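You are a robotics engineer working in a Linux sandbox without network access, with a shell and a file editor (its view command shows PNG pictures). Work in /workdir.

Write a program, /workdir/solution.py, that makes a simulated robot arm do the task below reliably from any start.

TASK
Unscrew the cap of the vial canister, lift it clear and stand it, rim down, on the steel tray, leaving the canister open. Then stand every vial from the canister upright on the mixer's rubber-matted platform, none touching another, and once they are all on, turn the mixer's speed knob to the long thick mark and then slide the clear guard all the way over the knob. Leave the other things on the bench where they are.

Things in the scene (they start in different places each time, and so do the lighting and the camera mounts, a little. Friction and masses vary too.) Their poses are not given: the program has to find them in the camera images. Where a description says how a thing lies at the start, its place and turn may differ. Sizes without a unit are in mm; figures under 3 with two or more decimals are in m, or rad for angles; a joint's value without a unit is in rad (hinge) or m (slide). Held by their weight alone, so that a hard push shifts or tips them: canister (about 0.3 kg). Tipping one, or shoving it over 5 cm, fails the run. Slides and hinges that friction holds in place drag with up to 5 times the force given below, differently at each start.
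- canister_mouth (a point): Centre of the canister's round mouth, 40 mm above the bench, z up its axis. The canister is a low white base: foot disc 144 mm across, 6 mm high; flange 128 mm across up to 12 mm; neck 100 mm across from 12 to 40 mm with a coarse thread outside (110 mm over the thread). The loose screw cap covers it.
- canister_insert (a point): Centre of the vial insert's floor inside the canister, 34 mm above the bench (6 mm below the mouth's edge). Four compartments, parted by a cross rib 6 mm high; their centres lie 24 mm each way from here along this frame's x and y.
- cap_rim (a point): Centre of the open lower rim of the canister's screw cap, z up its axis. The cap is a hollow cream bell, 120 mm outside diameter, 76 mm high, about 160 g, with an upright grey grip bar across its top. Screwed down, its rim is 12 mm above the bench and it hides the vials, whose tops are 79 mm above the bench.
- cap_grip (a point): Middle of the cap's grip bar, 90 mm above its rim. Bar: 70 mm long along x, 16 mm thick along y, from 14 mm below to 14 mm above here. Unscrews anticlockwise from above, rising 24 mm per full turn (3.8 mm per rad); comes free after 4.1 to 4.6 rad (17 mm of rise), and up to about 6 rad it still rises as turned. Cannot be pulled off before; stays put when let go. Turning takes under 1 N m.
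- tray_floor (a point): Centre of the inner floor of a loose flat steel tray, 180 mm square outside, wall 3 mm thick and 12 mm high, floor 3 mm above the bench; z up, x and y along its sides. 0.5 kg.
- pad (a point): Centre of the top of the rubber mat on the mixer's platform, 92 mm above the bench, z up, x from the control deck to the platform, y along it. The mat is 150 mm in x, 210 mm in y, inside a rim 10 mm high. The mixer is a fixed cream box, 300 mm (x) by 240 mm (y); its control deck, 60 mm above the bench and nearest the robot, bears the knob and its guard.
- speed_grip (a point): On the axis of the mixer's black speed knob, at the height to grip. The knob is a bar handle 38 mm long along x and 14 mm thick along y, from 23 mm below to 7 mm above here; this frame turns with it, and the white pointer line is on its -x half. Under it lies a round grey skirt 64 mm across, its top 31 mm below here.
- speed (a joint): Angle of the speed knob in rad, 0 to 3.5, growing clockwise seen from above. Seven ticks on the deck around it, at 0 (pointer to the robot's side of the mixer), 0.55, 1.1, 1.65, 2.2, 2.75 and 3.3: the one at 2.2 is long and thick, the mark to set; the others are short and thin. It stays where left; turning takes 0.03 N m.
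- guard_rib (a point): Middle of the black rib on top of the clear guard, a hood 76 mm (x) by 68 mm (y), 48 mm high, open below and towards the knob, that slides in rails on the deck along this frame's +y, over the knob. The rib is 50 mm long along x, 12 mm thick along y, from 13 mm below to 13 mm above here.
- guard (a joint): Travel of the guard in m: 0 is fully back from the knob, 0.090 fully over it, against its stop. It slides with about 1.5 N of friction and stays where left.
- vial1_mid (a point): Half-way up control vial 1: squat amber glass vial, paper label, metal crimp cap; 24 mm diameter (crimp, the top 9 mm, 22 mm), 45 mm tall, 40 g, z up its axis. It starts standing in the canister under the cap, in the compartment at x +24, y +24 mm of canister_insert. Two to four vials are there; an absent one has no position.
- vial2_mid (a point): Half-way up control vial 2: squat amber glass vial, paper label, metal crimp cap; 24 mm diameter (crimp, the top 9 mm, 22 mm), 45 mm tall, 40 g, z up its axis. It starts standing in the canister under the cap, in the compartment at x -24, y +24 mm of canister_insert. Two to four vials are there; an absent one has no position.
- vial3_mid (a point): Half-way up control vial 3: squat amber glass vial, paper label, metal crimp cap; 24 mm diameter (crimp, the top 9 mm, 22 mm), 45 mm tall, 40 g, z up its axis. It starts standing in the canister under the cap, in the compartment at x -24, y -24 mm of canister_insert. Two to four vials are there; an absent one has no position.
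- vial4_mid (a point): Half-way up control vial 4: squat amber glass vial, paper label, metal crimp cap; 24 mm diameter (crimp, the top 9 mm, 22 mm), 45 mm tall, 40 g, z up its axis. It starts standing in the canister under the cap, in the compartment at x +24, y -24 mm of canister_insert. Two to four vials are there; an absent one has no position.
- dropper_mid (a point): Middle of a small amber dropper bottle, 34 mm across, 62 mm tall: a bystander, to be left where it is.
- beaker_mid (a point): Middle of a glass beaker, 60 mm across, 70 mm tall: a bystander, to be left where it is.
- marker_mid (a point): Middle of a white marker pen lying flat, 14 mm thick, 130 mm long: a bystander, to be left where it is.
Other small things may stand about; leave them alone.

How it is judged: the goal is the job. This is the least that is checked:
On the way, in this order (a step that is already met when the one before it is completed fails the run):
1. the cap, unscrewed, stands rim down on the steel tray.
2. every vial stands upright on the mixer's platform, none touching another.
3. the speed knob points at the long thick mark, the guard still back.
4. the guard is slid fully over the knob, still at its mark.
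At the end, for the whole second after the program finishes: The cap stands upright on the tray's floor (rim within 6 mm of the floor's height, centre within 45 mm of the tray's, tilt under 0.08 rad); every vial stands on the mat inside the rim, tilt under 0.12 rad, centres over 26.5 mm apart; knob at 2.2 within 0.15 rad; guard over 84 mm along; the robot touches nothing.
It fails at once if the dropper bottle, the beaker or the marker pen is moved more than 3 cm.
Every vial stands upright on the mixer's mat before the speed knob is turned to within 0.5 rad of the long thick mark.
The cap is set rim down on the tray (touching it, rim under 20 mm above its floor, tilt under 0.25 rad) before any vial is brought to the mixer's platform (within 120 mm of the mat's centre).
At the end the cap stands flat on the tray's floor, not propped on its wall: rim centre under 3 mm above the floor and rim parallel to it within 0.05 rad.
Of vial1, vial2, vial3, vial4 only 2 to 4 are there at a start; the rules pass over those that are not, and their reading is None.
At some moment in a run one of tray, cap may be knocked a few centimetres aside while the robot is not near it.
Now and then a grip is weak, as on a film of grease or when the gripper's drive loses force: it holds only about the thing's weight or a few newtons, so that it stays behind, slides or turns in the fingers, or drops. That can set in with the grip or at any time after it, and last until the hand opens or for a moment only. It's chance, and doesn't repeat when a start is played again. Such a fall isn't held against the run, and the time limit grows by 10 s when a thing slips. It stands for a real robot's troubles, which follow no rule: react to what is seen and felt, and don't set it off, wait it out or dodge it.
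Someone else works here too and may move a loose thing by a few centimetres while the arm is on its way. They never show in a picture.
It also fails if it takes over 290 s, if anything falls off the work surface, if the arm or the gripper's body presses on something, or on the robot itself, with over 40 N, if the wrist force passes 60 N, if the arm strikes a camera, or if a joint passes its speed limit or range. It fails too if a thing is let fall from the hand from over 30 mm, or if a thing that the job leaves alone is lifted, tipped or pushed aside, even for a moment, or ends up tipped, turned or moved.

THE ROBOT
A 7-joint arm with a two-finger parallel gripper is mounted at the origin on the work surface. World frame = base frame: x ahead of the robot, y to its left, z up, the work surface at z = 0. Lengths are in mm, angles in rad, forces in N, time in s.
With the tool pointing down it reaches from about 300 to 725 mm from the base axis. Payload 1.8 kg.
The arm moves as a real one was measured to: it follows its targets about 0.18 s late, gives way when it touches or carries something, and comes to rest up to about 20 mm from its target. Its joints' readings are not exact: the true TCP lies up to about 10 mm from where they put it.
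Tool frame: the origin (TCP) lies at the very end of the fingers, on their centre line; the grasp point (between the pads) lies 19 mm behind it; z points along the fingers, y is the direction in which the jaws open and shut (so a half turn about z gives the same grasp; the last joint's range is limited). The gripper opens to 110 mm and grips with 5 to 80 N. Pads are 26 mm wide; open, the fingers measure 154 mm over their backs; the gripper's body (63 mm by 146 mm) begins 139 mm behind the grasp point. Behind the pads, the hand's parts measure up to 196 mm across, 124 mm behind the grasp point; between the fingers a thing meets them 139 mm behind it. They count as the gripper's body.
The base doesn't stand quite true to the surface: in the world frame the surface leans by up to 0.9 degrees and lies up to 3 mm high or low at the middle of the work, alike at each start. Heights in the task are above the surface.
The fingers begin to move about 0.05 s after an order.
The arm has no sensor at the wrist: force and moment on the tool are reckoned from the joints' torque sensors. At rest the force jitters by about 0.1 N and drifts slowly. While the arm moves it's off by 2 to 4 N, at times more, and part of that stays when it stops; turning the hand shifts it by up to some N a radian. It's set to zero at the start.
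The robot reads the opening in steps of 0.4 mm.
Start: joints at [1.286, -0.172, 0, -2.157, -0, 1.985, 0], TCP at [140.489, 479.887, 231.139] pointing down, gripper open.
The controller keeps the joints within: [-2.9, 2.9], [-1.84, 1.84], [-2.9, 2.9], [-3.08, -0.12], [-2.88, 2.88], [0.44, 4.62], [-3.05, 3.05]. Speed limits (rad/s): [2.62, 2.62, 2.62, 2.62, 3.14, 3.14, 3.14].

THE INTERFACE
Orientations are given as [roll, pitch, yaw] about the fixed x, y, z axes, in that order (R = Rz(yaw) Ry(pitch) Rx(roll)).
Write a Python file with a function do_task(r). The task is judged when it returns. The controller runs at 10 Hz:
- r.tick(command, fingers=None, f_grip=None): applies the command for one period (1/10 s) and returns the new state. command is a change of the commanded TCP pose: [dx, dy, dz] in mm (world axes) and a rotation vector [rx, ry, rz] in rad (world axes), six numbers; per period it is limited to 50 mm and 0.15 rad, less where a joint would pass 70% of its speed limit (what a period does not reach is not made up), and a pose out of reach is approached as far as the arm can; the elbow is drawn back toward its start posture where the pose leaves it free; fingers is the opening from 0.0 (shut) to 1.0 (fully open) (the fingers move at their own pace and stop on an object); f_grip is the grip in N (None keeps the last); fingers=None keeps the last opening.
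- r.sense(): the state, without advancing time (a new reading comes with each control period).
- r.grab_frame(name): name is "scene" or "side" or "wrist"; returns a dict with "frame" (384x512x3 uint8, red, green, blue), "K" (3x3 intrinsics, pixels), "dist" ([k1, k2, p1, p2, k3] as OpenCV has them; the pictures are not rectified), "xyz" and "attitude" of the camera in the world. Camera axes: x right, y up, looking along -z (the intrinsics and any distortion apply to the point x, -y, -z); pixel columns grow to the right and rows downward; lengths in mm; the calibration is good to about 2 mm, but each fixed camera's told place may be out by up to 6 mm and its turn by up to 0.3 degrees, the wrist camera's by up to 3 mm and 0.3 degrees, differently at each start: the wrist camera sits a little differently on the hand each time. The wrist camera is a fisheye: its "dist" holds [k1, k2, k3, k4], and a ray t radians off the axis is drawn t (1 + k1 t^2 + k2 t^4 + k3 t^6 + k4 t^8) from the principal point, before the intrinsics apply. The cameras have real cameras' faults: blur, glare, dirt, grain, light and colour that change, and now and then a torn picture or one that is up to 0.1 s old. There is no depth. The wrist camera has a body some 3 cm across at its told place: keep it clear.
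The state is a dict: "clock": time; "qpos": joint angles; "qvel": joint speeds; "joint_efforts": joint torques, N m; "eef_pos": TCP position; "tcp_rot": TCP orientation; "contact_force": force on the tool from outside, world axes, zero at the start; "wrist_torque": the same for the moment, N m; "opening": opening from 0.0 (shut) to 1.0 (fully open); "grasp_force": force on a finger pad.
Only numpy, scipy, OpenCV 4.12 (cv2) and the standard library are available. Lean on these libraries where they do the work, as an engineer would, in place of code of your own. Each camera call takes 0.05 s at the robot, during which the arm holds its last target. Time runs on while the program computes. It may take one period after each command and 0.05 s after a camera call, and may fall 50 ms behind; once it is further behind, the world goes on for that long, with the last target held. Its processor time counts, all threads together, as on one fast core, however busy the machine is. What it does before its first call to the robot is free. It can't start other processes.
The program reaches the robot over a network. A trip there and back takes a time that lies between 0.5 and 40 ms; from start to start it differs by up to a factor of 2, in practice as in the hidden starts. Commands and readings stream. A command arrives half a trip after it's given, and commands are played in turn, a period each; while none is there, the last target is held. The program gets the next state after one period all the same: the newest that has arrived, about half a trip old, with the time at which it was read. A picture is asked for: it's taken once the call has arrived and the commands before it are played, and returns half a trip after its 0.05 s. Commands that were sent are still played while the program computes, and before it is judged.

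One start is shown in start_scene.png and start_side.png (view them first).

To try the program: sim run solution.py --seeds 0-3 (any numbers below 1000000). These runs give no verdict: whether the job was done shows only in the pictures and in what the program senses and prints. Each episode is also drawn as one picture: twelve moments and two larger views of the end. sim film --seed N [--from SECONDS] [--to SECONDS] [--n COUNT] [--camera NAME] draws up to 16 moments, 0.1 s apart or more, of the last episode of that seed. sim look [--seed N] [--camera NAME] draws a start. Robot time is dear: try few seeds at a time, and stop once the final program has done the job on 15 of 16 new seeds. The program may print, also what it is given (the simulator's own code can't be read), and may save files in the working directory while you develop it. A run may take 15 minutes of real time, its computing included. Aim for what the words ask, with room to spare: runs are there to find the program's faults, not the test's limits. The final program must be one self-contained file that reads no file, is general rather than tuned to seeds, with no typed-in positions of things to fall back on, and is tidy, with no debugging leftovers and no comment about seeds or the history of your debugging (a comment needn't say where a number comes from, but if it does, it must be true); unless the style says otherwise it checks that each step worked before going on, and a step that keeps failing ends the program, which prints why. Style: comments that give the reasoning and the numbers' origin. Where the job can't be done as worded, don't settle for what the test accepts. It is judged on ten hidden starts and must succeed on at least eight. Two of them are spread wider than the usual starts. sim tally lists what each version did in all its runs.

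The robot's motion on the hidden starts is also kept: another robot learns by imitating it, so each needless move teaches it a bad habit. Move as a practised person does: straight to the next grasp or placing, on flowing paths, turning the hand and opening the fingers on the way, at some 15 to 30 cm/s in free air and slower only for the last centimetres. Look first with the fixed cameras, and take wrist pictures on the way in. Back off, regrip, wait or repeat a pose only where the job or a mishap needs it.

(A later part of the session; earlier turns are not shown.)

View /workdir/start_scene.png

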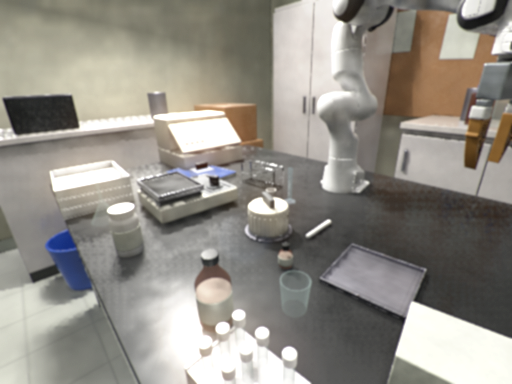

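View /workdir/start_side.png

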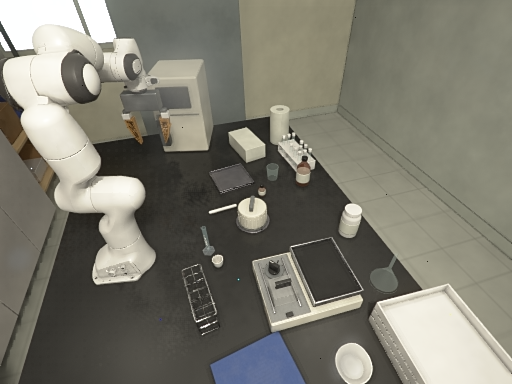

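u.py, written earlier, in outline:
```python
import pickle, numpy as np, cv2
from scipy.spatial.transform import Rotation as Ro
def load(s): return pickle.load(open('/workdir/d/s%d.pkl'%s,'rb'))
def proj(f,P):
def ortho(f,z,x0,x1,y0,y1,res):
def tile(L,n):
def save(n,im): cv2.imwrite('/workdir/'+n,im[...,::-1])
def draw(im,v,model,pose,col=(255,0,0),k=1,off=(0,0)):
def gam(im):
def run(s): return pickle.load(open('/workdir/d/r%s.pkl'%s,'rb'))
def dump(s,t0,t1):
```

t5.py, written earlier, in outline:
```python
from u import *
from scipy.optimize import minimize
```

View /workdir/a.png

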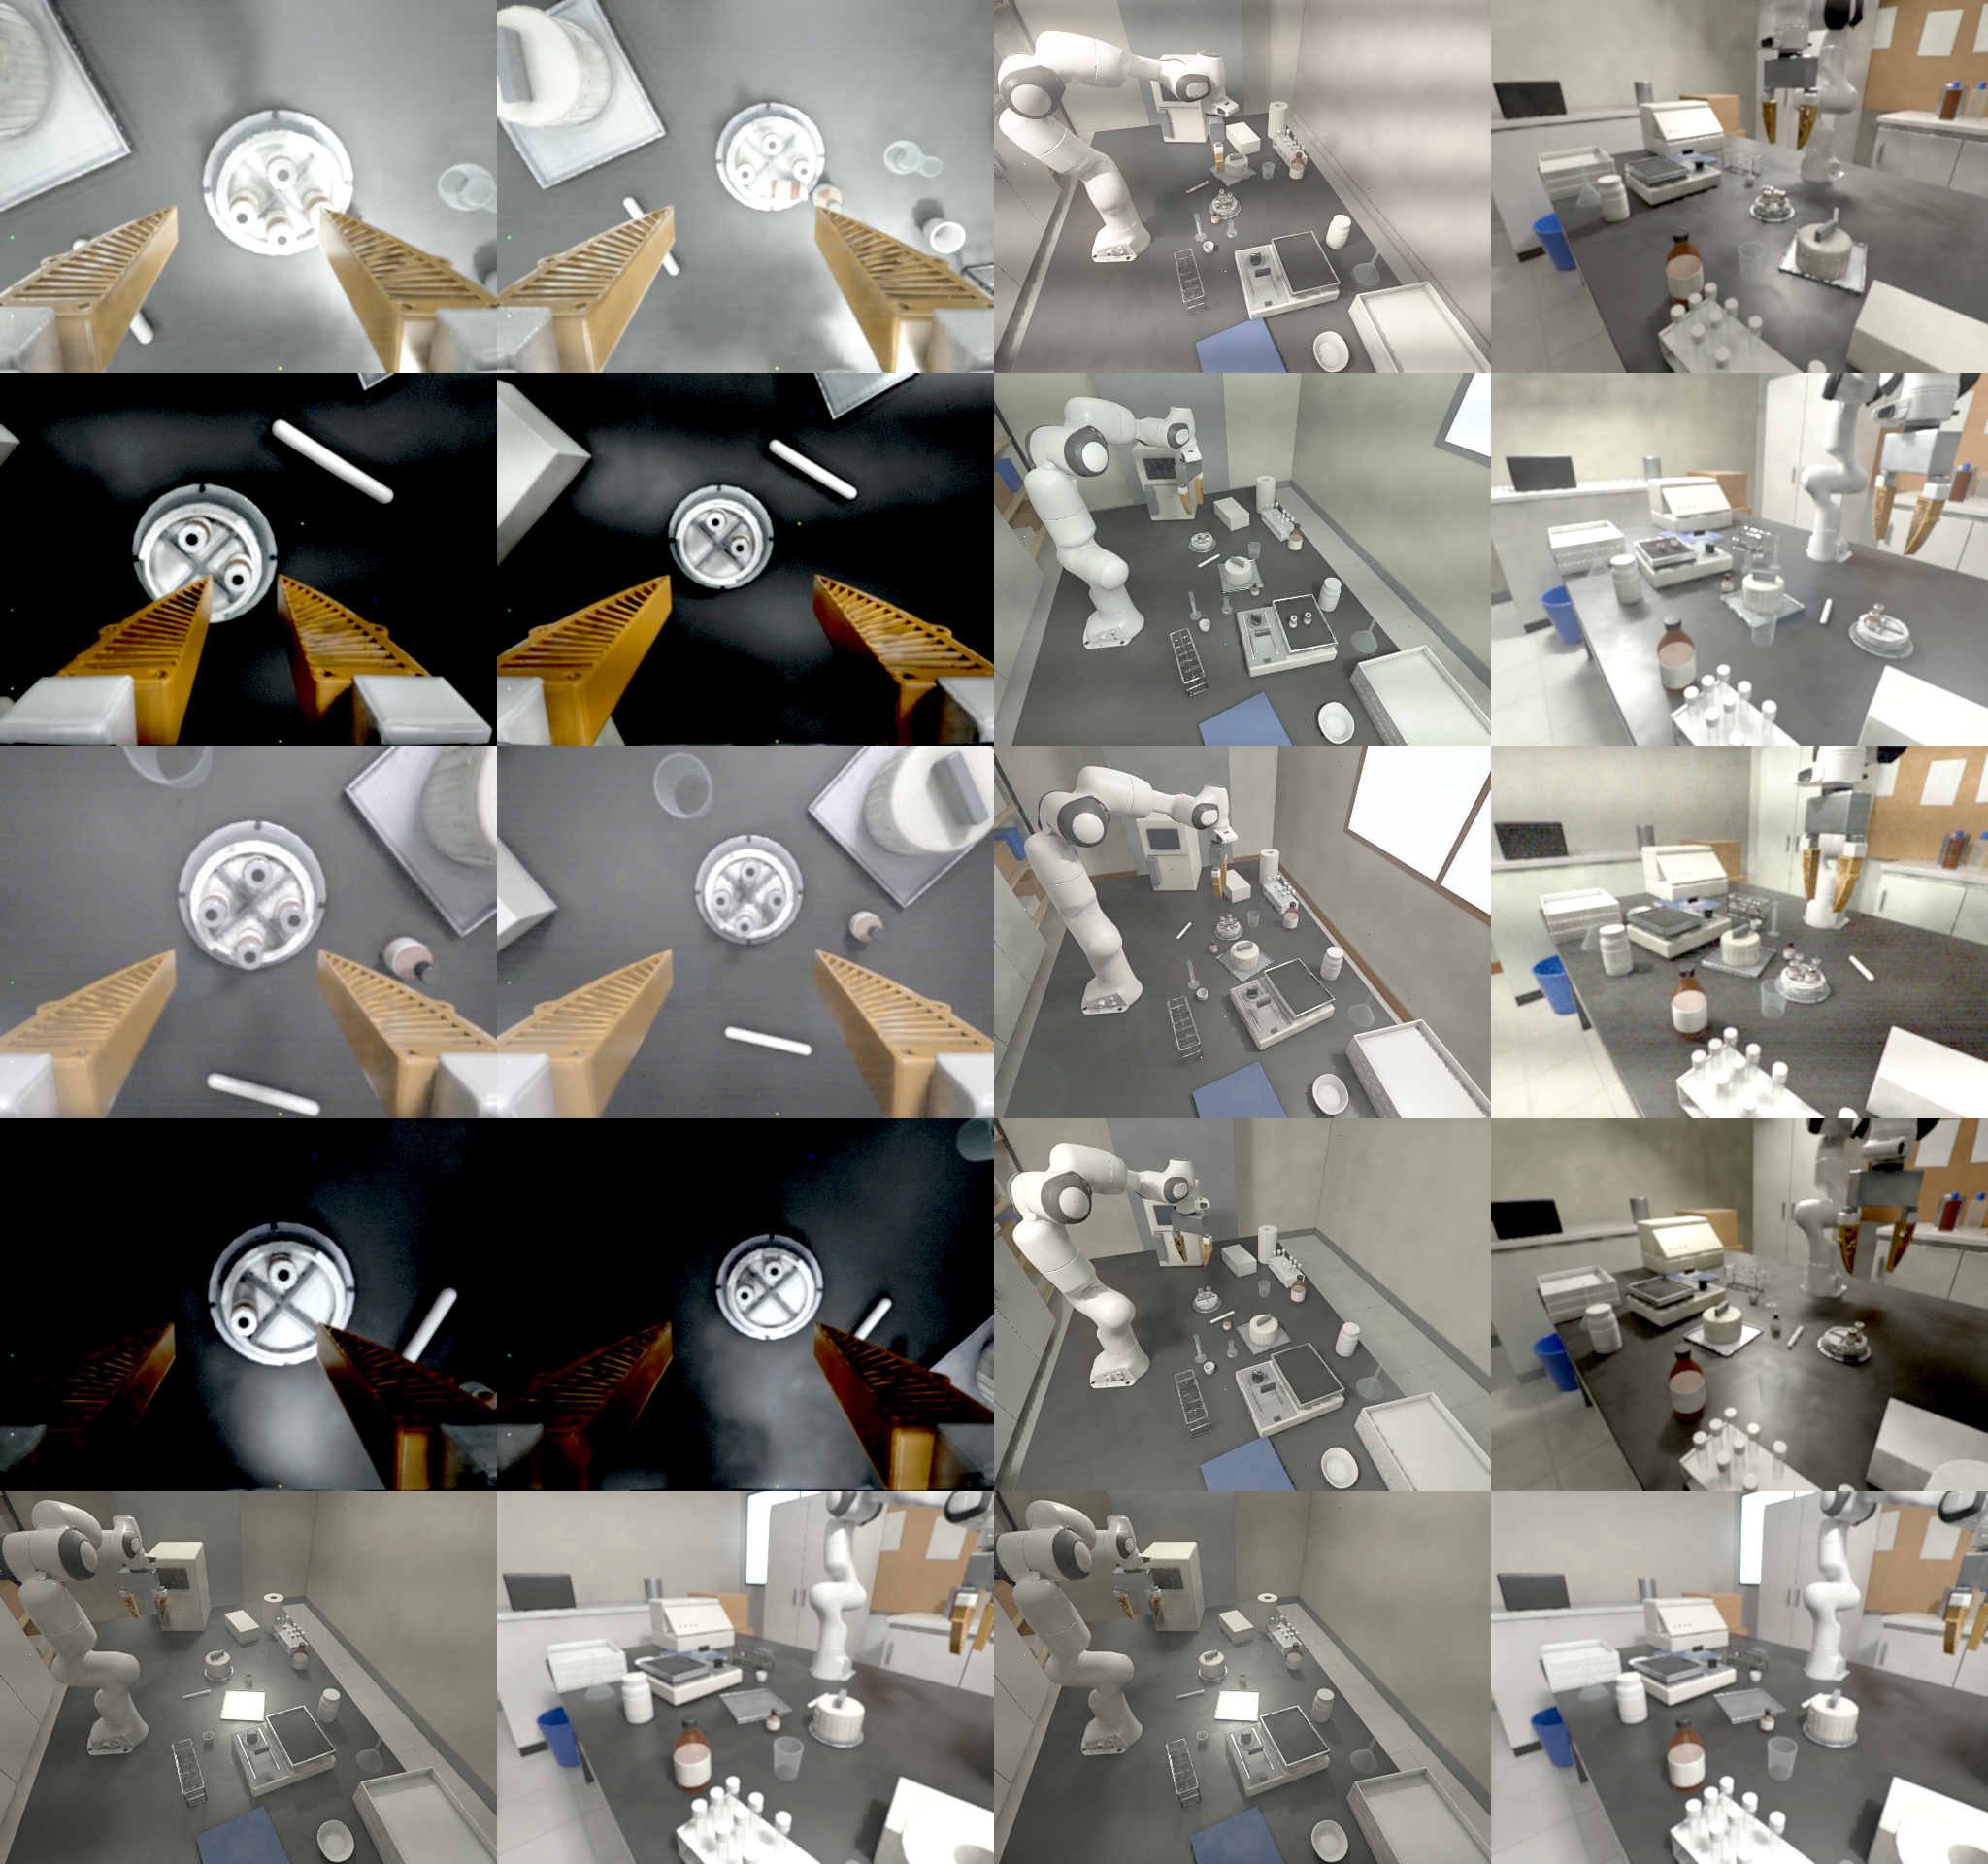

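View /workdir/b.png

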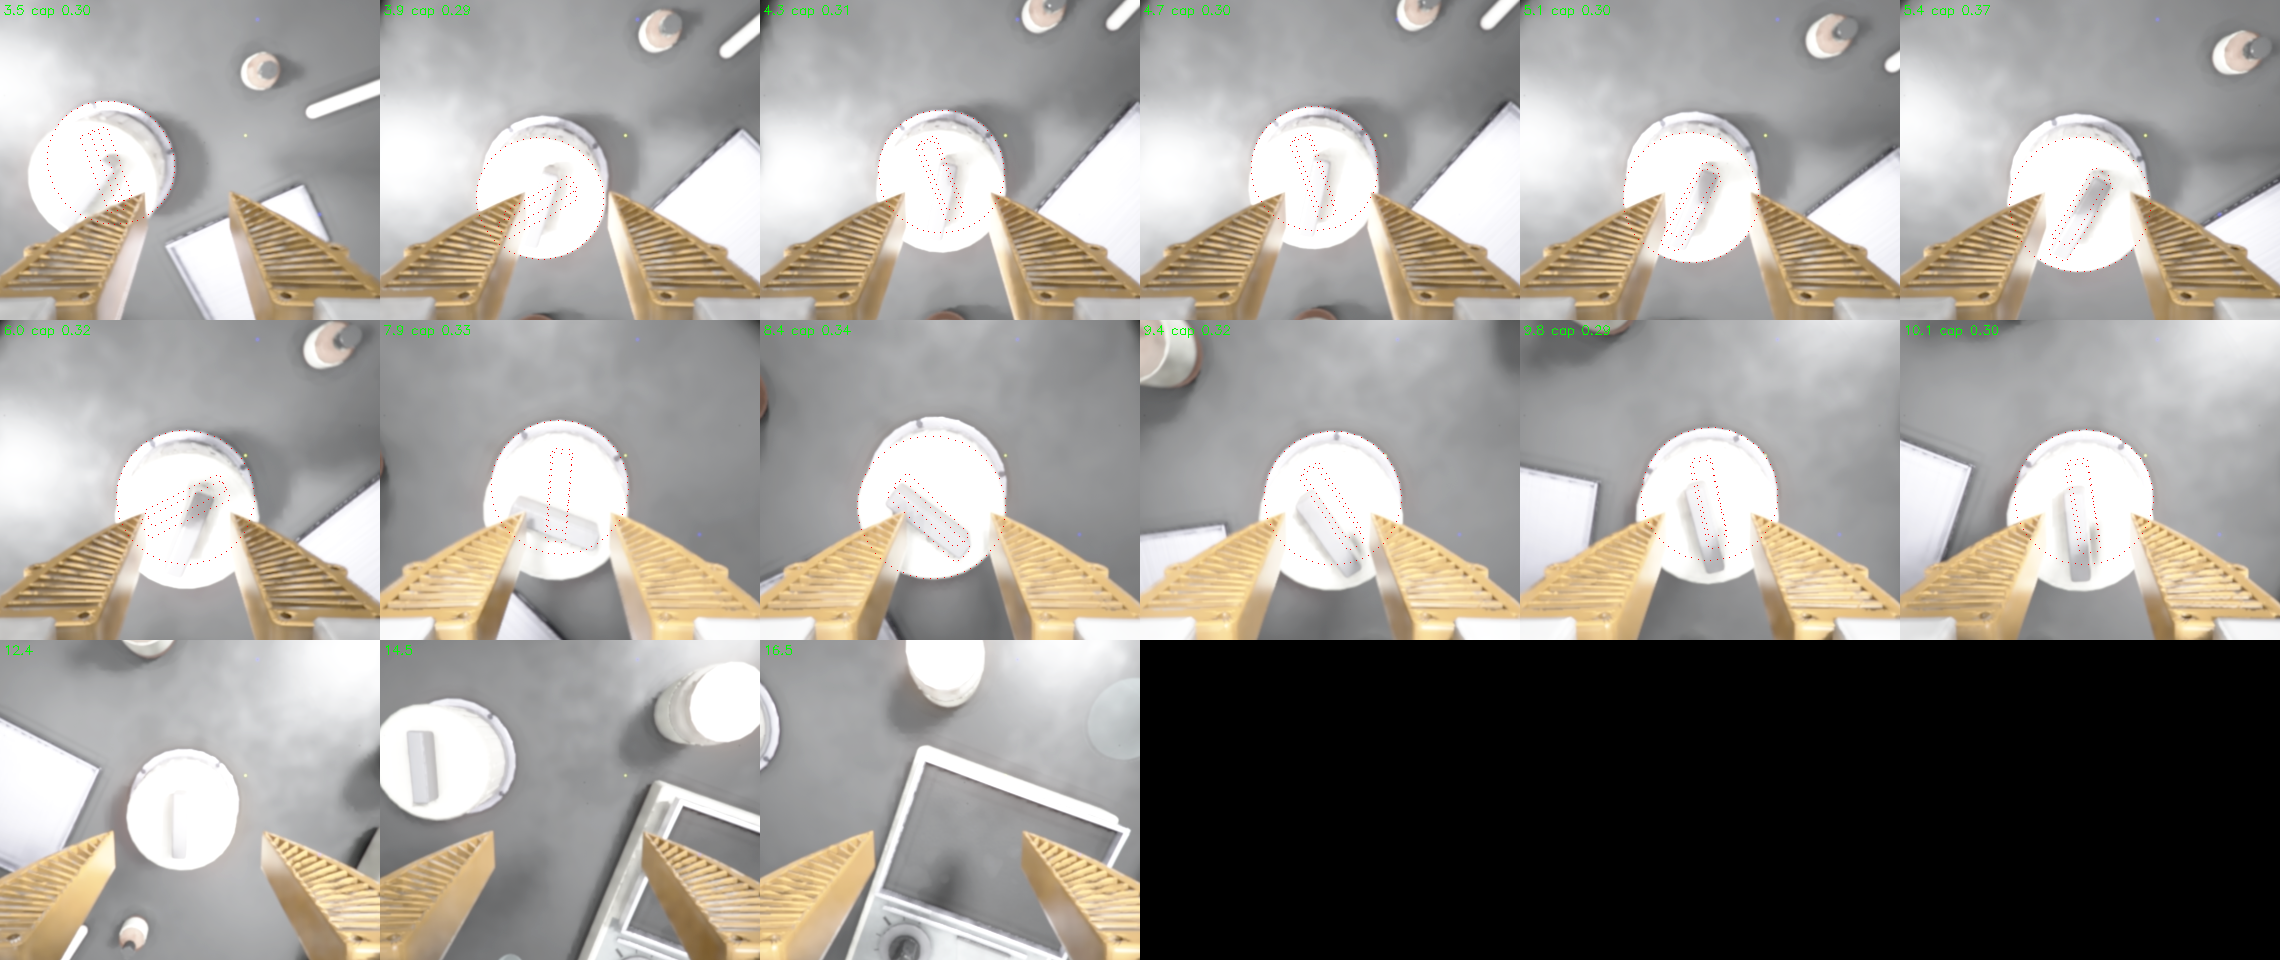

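```bash
cd /workdir; cat > t6.py <<'E'
from u import *
import sys
for s in sys.argv[1:]:
    L=[l for l in run(s)[0] if l[2]==6];S=[l[3] for l in L]
    back=[(st['qpos'][6],st['contact_force'][2]) for st in S if st['qvel'][6]>.8]
    print(s,'free Fz',np.mean([b[1] for b in back]).round(2) if back else None)
    S=[st for st in S if st['qvel'][6]<-.5]
    z=np.array([st['eef_pos'][2] for st in S]);F=np.array([st['contact_force'][2] for st in S]);n=(len(z)-1)//3*3
    print(' dz',' '.join('%4.1f'%x for x in np.diff(z[:n+1:3])));print(' Fz',' '.join('%4.1f'%x for x in F[1:n+1].reshape(-1,3).mean(1)))
E
python3 t6.py 11 15 16 17 19 21 25 26 12 14; python3 - <<'E'
from t5 import *
show(11,sel=(35,38),n=4)
F=run(24)[1];V=[View(F[1]),View(F[2])];xs,ys=np.arange(200,790,12),np.arange(-300,620,12)
print(search(V,SHUT_CANISTER,grid(xs,ys,0,0),(4,4,4,0))[:2],search(V,TRAY,grid(xs,ys,0,np.arange(9)*np.pi/18),(4,4,4,.05),count=6)[:2],search(V[:1],MIXER,grid(np.arange(400,800,10),np.arange(-500,100,10),0,np.arange(-.6,.61,.1)),(4,4,0,.04)),sep='\n')
for s in range(3,27): print(s,*['%s %.2f'%(p.round(1),sc) for v,p,sc,st in views(s,'cap')][:5])
E
```

View /workdir/a.png

```text
11 free Fz 1.18
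 dz  0.2  1.3  1.5  1.0  0.7  0.6  0.6  0.5  0.2  0.1  0.0  0.0  0.8  0.8 -1.4  0.3  0.9  1.5  1.2  0.9  0.7  0.4 -0.6  0.7  1.4  0.4  0.5  0.5  7.5  1.3  1.3
 Fz  1.1 -1.5 -1.0 -0.4 -1.3 -1.3 -0.7 -1.2 -1.1 -1.1 -0.7 -1.0 -0.5 -0.9  3.5  2.0 -0.2 -0.5 -0.1 -0.7 -1.0 -1.2  0.2  0.3 -0.5 -0.8 -0.5 -0.7 -0.9 -0.1 -0.8
15 free Fz 0.88
 dz  0.9  1.0  1.0  1.1  1.1  0.1 -0.1  3.3  1.3  1.6  1.3  1.4  1.4  1.8  1.4  0.4  1.6  1.4
 Fz -1.7 -0.8  0.0  0.6 -0.2 -1.4 -1.8 -0.9  0.3 -0.3 -0.7  0.6 -0.3 -0.9 -1.2 -0.5 -1.0 -0.6
16 free Fz -0.04
 dz  0.9  1.2  0.8  0.6  0.8  1.0  1.3  0.9  0.6  1.5  1.5  3.5  1.8  0.6  1.1  1.4  1.4
 Fz -1.9 -2.9 -1.9 -1.2 -0.9 -0.7 -1.6 -0.4 -0.7 -1.0 -1.2 -1.0 -1.2 -0.2 -0.2 -0.9 -1.4
17 free Fz 0.67
 dz  1.4  0.8  0.1  0.0  0.0 -0.0 -0.2 -0.1  0.0  0.4  2.0  1.2  2.0  1.2  1.0  1.4  1.5  1.1  0.4  1.5  3.1  1.6  1.1 -8.7  1.0  1.6  2.1  1.9  1.6
 Fz -0.6 -1.1 -1.6 -1.2 -2.5 -1.3 -1.3 -1.4 -1.4 -2.8 -1.4  0.9  0.2 -0.3 -0.4 -0.3 -0.8 -1.6 -1.8  0.2  0.3 -0.4 -0.1  1.6  1.1 -0.4  0.9 -0.2 -0.0
19 free Fz -1.25
 dz  0.7  1.0  0.9  0.7  1.1  1.2  1.3  1.2  4.3  1.3  2.6  1.8  1.3  1.1  0.9  1.0
 Fz -3.5 -2.3 -2.1 -1.3 -2.1 -1.7 -1.8 -3.0 -0.9 -1.6 -1.8 -1.6 -2.6 -1.9 -1.9 -2.5
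21 free Fz 0.17
 dz  1.8  1.8  1.0  1.2  0.3 -0.0 -0.2  0.1  0.7  1.0  1.0  1.1  1.7  1.8  3.9  2.8  1.9  1.5
 Fz -0.7 -2.4 -1.3 -0.7 -2.6 -2.3 -3.1 -2.5 -0.9  0.2  0.6  0.9 -1.5 -2.0 -1.0 -0.8 -1.1 -1.7
25 free Fz 0.96
 dz  0.8  0.1 -0.1  0.3  0.1  0.2  0.4  0.3  0.6  3.6  1.2  1.6  2.1  1.6  1.0  1.6  1.4  1.2  1.7  1.4  2.1
 Fz -2.1 -1.5 -1.1 -0.7 -0.1 -0.3 -0.2 -2.1 -1.2 -0.3  0.9  0.7 -1.4 -0.6  0.4  0.4 -0.5  1.0  0.1  0.2  0.6
26 free Fz -0.91
 dz  1.3  1.1  1.3  1.4  0.6  0.4  0.3  0.2  0.2  0.8  0.9  4.1  1.7  1.4  1.0  1.3  2.2  0.9
 Fz -2.7 -2.4 -1.8 -1.5 -2.1 -1.7 -2.8 -2.8 -2.1 -1.7 -2.4 -1.3 -1.7 -1.2 -1.3 -1.7 -2.4 -2.3
12 free Fz None
 dz  0.3  1.5  1.5  1.8  1.9  1.7  2.0  1.3  1.0  1.4  1.5  1.3  1.4
 Fz -0.3 -0.7 -0.6 -0.7 -1.3 -1.5 -2.2 -1.9 -1.4 -0.4 -1.3 -1.6 -1.6
14 free Fz -0.7
 dz  1.1  1.1  1.4  1.5  1.5  1.6  1.5  1.4  1.5  1.9  1.7  4.4  1.3  1.1
 Fz -2.4 -2.1 -2.0 -1.6 -1.0 -1.5 -1.2 -0.2 -0.5 -1.7 -2.4 -1.3 -1.3 -1.9
36.1 [446. 135. 154.]  base [403.88 104.    -5.5    0.62] 0.26 top [397.9 135. ] 1.32 top [429.9 101. ] 1.24 top [406.9  82. ] 1.11 top [376.9 103. ] 1.08 top [409.9 115. ] 0.98
36.5 [432. 112. 141.]  base [399.62 105.25  -5.5    0.62] 0.28 top [431.6 101.2] 1.73 top [398.6 134.2] 1.67 top [378.6 104.2] 1.51 top [394.6  69.2] 1.44
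37.0 [423. 120. 123.]  base [399.12 106.    -5.5    0.62] 0.26 top [431.1 101. ] 1.70 top [398.1 135. ] 1.63 top [378.1 104. ] 1.56 top [394.1  69. ] 1.49
37.4 [401. 132.  97.]  base [403.62 104.75  -5.5    0.62] 0.24 top [431.6 100.8] 1.69 top [397.6 134.8] 1.69 top [377.6 103.8] 1.55 top [382.6  81.8] 0.77
[(array([402. , 286. ,  -4.5,   0. ]), 0.7241256909492688), (array([402. , 286. ,  -4.5,   0. ]), 0.7241256909492688)]
[(array([467.  ,  21.  ,   2.  ,   1.24]), 0.6940176222059462), (array([467.  ,  21.  ,   2.  ,   1.24]), 0.6940176222059462)]
[(array([786.  ,  32.  ,   0.  ,   0.02]), 0.4338198544686301), (array([786.  ,  32.  ,   0.  ,   0.02]), 0.4338198544686301), (array([786.  ,  32.  ,   0.  ,   0.02]), 0.4338198544686301), (array([785.5, 105. ,   0. ,  -0. ]), 0.3820560522246779)]
3 [460.6 446.6   5.2   0.8] 0.61 [460.8 447.2   5.    0.8] 0.53 [461.6 451.6  12.8   0.8] 0.52 [458.5 448.1   4.    0.8] 0.54 [458.5 448.1   4.    0.7] 0.38
4 [602.1 -10.    8.5   0.6] 0.32 [619.2  -9.5  20.2   0.5] 0.47 [617.2 -11.8  24.8   0.5] 0.42 [621.   -9.1  16.5   0.5] 0.46 [622.1  -8.2  14.2   0.5] 0.48
5 [465.  299.5  11.5   1.9] 0.82 [465.8 301.    6.2   1.9] 0.65 [465.2 302.    2.2   1.9] 0.65 [464.6 302.5   1.    1.9] 0.64
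6 [609.1 180.2  14.    2.4] 0.59 [610.  180.6   6.    2.5] 0.52 [609.5 181.5   1.8   2.4] 0.51
7 [558.1 284.9  -0.5   1.3] 0.45 [557.1 286.4   1.    1.3] 0.44 [554.9 286.9   0.8   1.3] 0.51
8 [536.2 210.1  10.5   1.9] 0.48 [536.4 211.    5.8   2.2] 0.47 [537.  213.6   2.2   2. ] 0.57 [537.  213.    3.5   2. ] 0.51
9 [428.9 249.6   4.8   1.2] 0.52 [429.  250.9   3.8   1.2] 0.47 [428.9 251.5   2.5   1.2] 0.47 [429.  252.    1.5   1.2] 0.47
10 [635.    9.1  12.2   0.7] 0.47 [637.4  10.5   8.    0.7] 0.51 [637.   10.8   7.8   0.7] 0.51
11 [463.1 119.   19.2   0.6] 0.48 [466.4 119.9  16.5   0.6] 0.50 [457.  112.4  -4.2   0.6] 0.53 [457.6 113.   -5.5   0.6] 0.52 [405.5 102.7  17.7  -1.7] 0.38
12 [395.6 422.9   3.8   1.4] 0.40 [388.1 410.4  -3.2   1.6] 0.45 [390.8 410.6  -1.8   1.4] 0.46 [392.6 425.9   4.2   1.5] 0.56 [392.9 425.9   4.5   1.5] 0.57
13 [350.9 316.9   5.    1.7] 0.58 [351.4 318.2   0.5   1.7] 0.55 [350.8 319.1   0.    1.7] 0.50
14 [495.9 251.5  14.2   1.8] 0.54 [498.4 253.4   7.    2.2] 0.38 [498.9 254.5   4.    1.6] 0.39 [496.6 254.6   3.8   1.8] 0.44
15 [507.6 155.9   5.    0. ] 0.56 [508.6 157.4   3.5   0. ] 0.48 [509.1 158.9   5.5   0. ] 0.55 [508.5 159.1   4.    0.1] 0.54
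16 [373.1 374.4   9.8   2.1] 0.61 [374.5 373.   11.    2.1] 0.55 [375.1 372.6  11.2   2.1] 0.52
17 [623.2  16.1  10.5   1.8] 0.63 [623.9  18.1   6.2   1.8] 0.66 [623.9  19.9   2.2   1.8] 0.68
18 [525.1 365.6   4.8   0.6] 0.59 [523.9 366.1   0.5   0.6] 0.55 [523.2 367.   -0.8   0.6] 0.54
19 [486.  448.4   4.2   0.1] 0.53 [484.5 451.6   3.8   0.2] 0.52 [483.  452.    0.2   0.2] 0.58
20 [362.2 306.    4.    3.1] 0.55 [363.  308.4   7.    3.1] 0.64 [362.2 308.8   3.8   3.1] 0.65
21 [634.6  46.8   7.2   0.3] 0.41 [635.   48.8   4.8   0.3] 0.56 [635.4  49.4   4.5   0.3] 0.60
22 [526.6 308.2   4.5   0.8] 0.59 [526.9 308.6   5.5   0.8] 0.56 [524.  309.2   1.2   0.8] 0.56
23 [637.8  87.2   9.2   1.3] 0.30 [662.2  92.   13.   -0.4] 0.29 [648.2  85.2   3.5   0.9] 0.31 [648.5  85.5   4.5   0.9] 0.30 [663.5  91.6  11.2   0.2] 0.30
24
25 [519.5 157.2   7.2   2.6] 0.53 [520.  159.5   9.5   2.6] 0.60 [519.  160.4   5.    2.6] 0.57
26 [563.2 142.    9.8   1.7] 0.58 [564.6 144.    5.8   1.7] 0.56 [565.2 145.4   1.    1.7] 0.62 [565.  145.8   0.    1.7] 0.63
```

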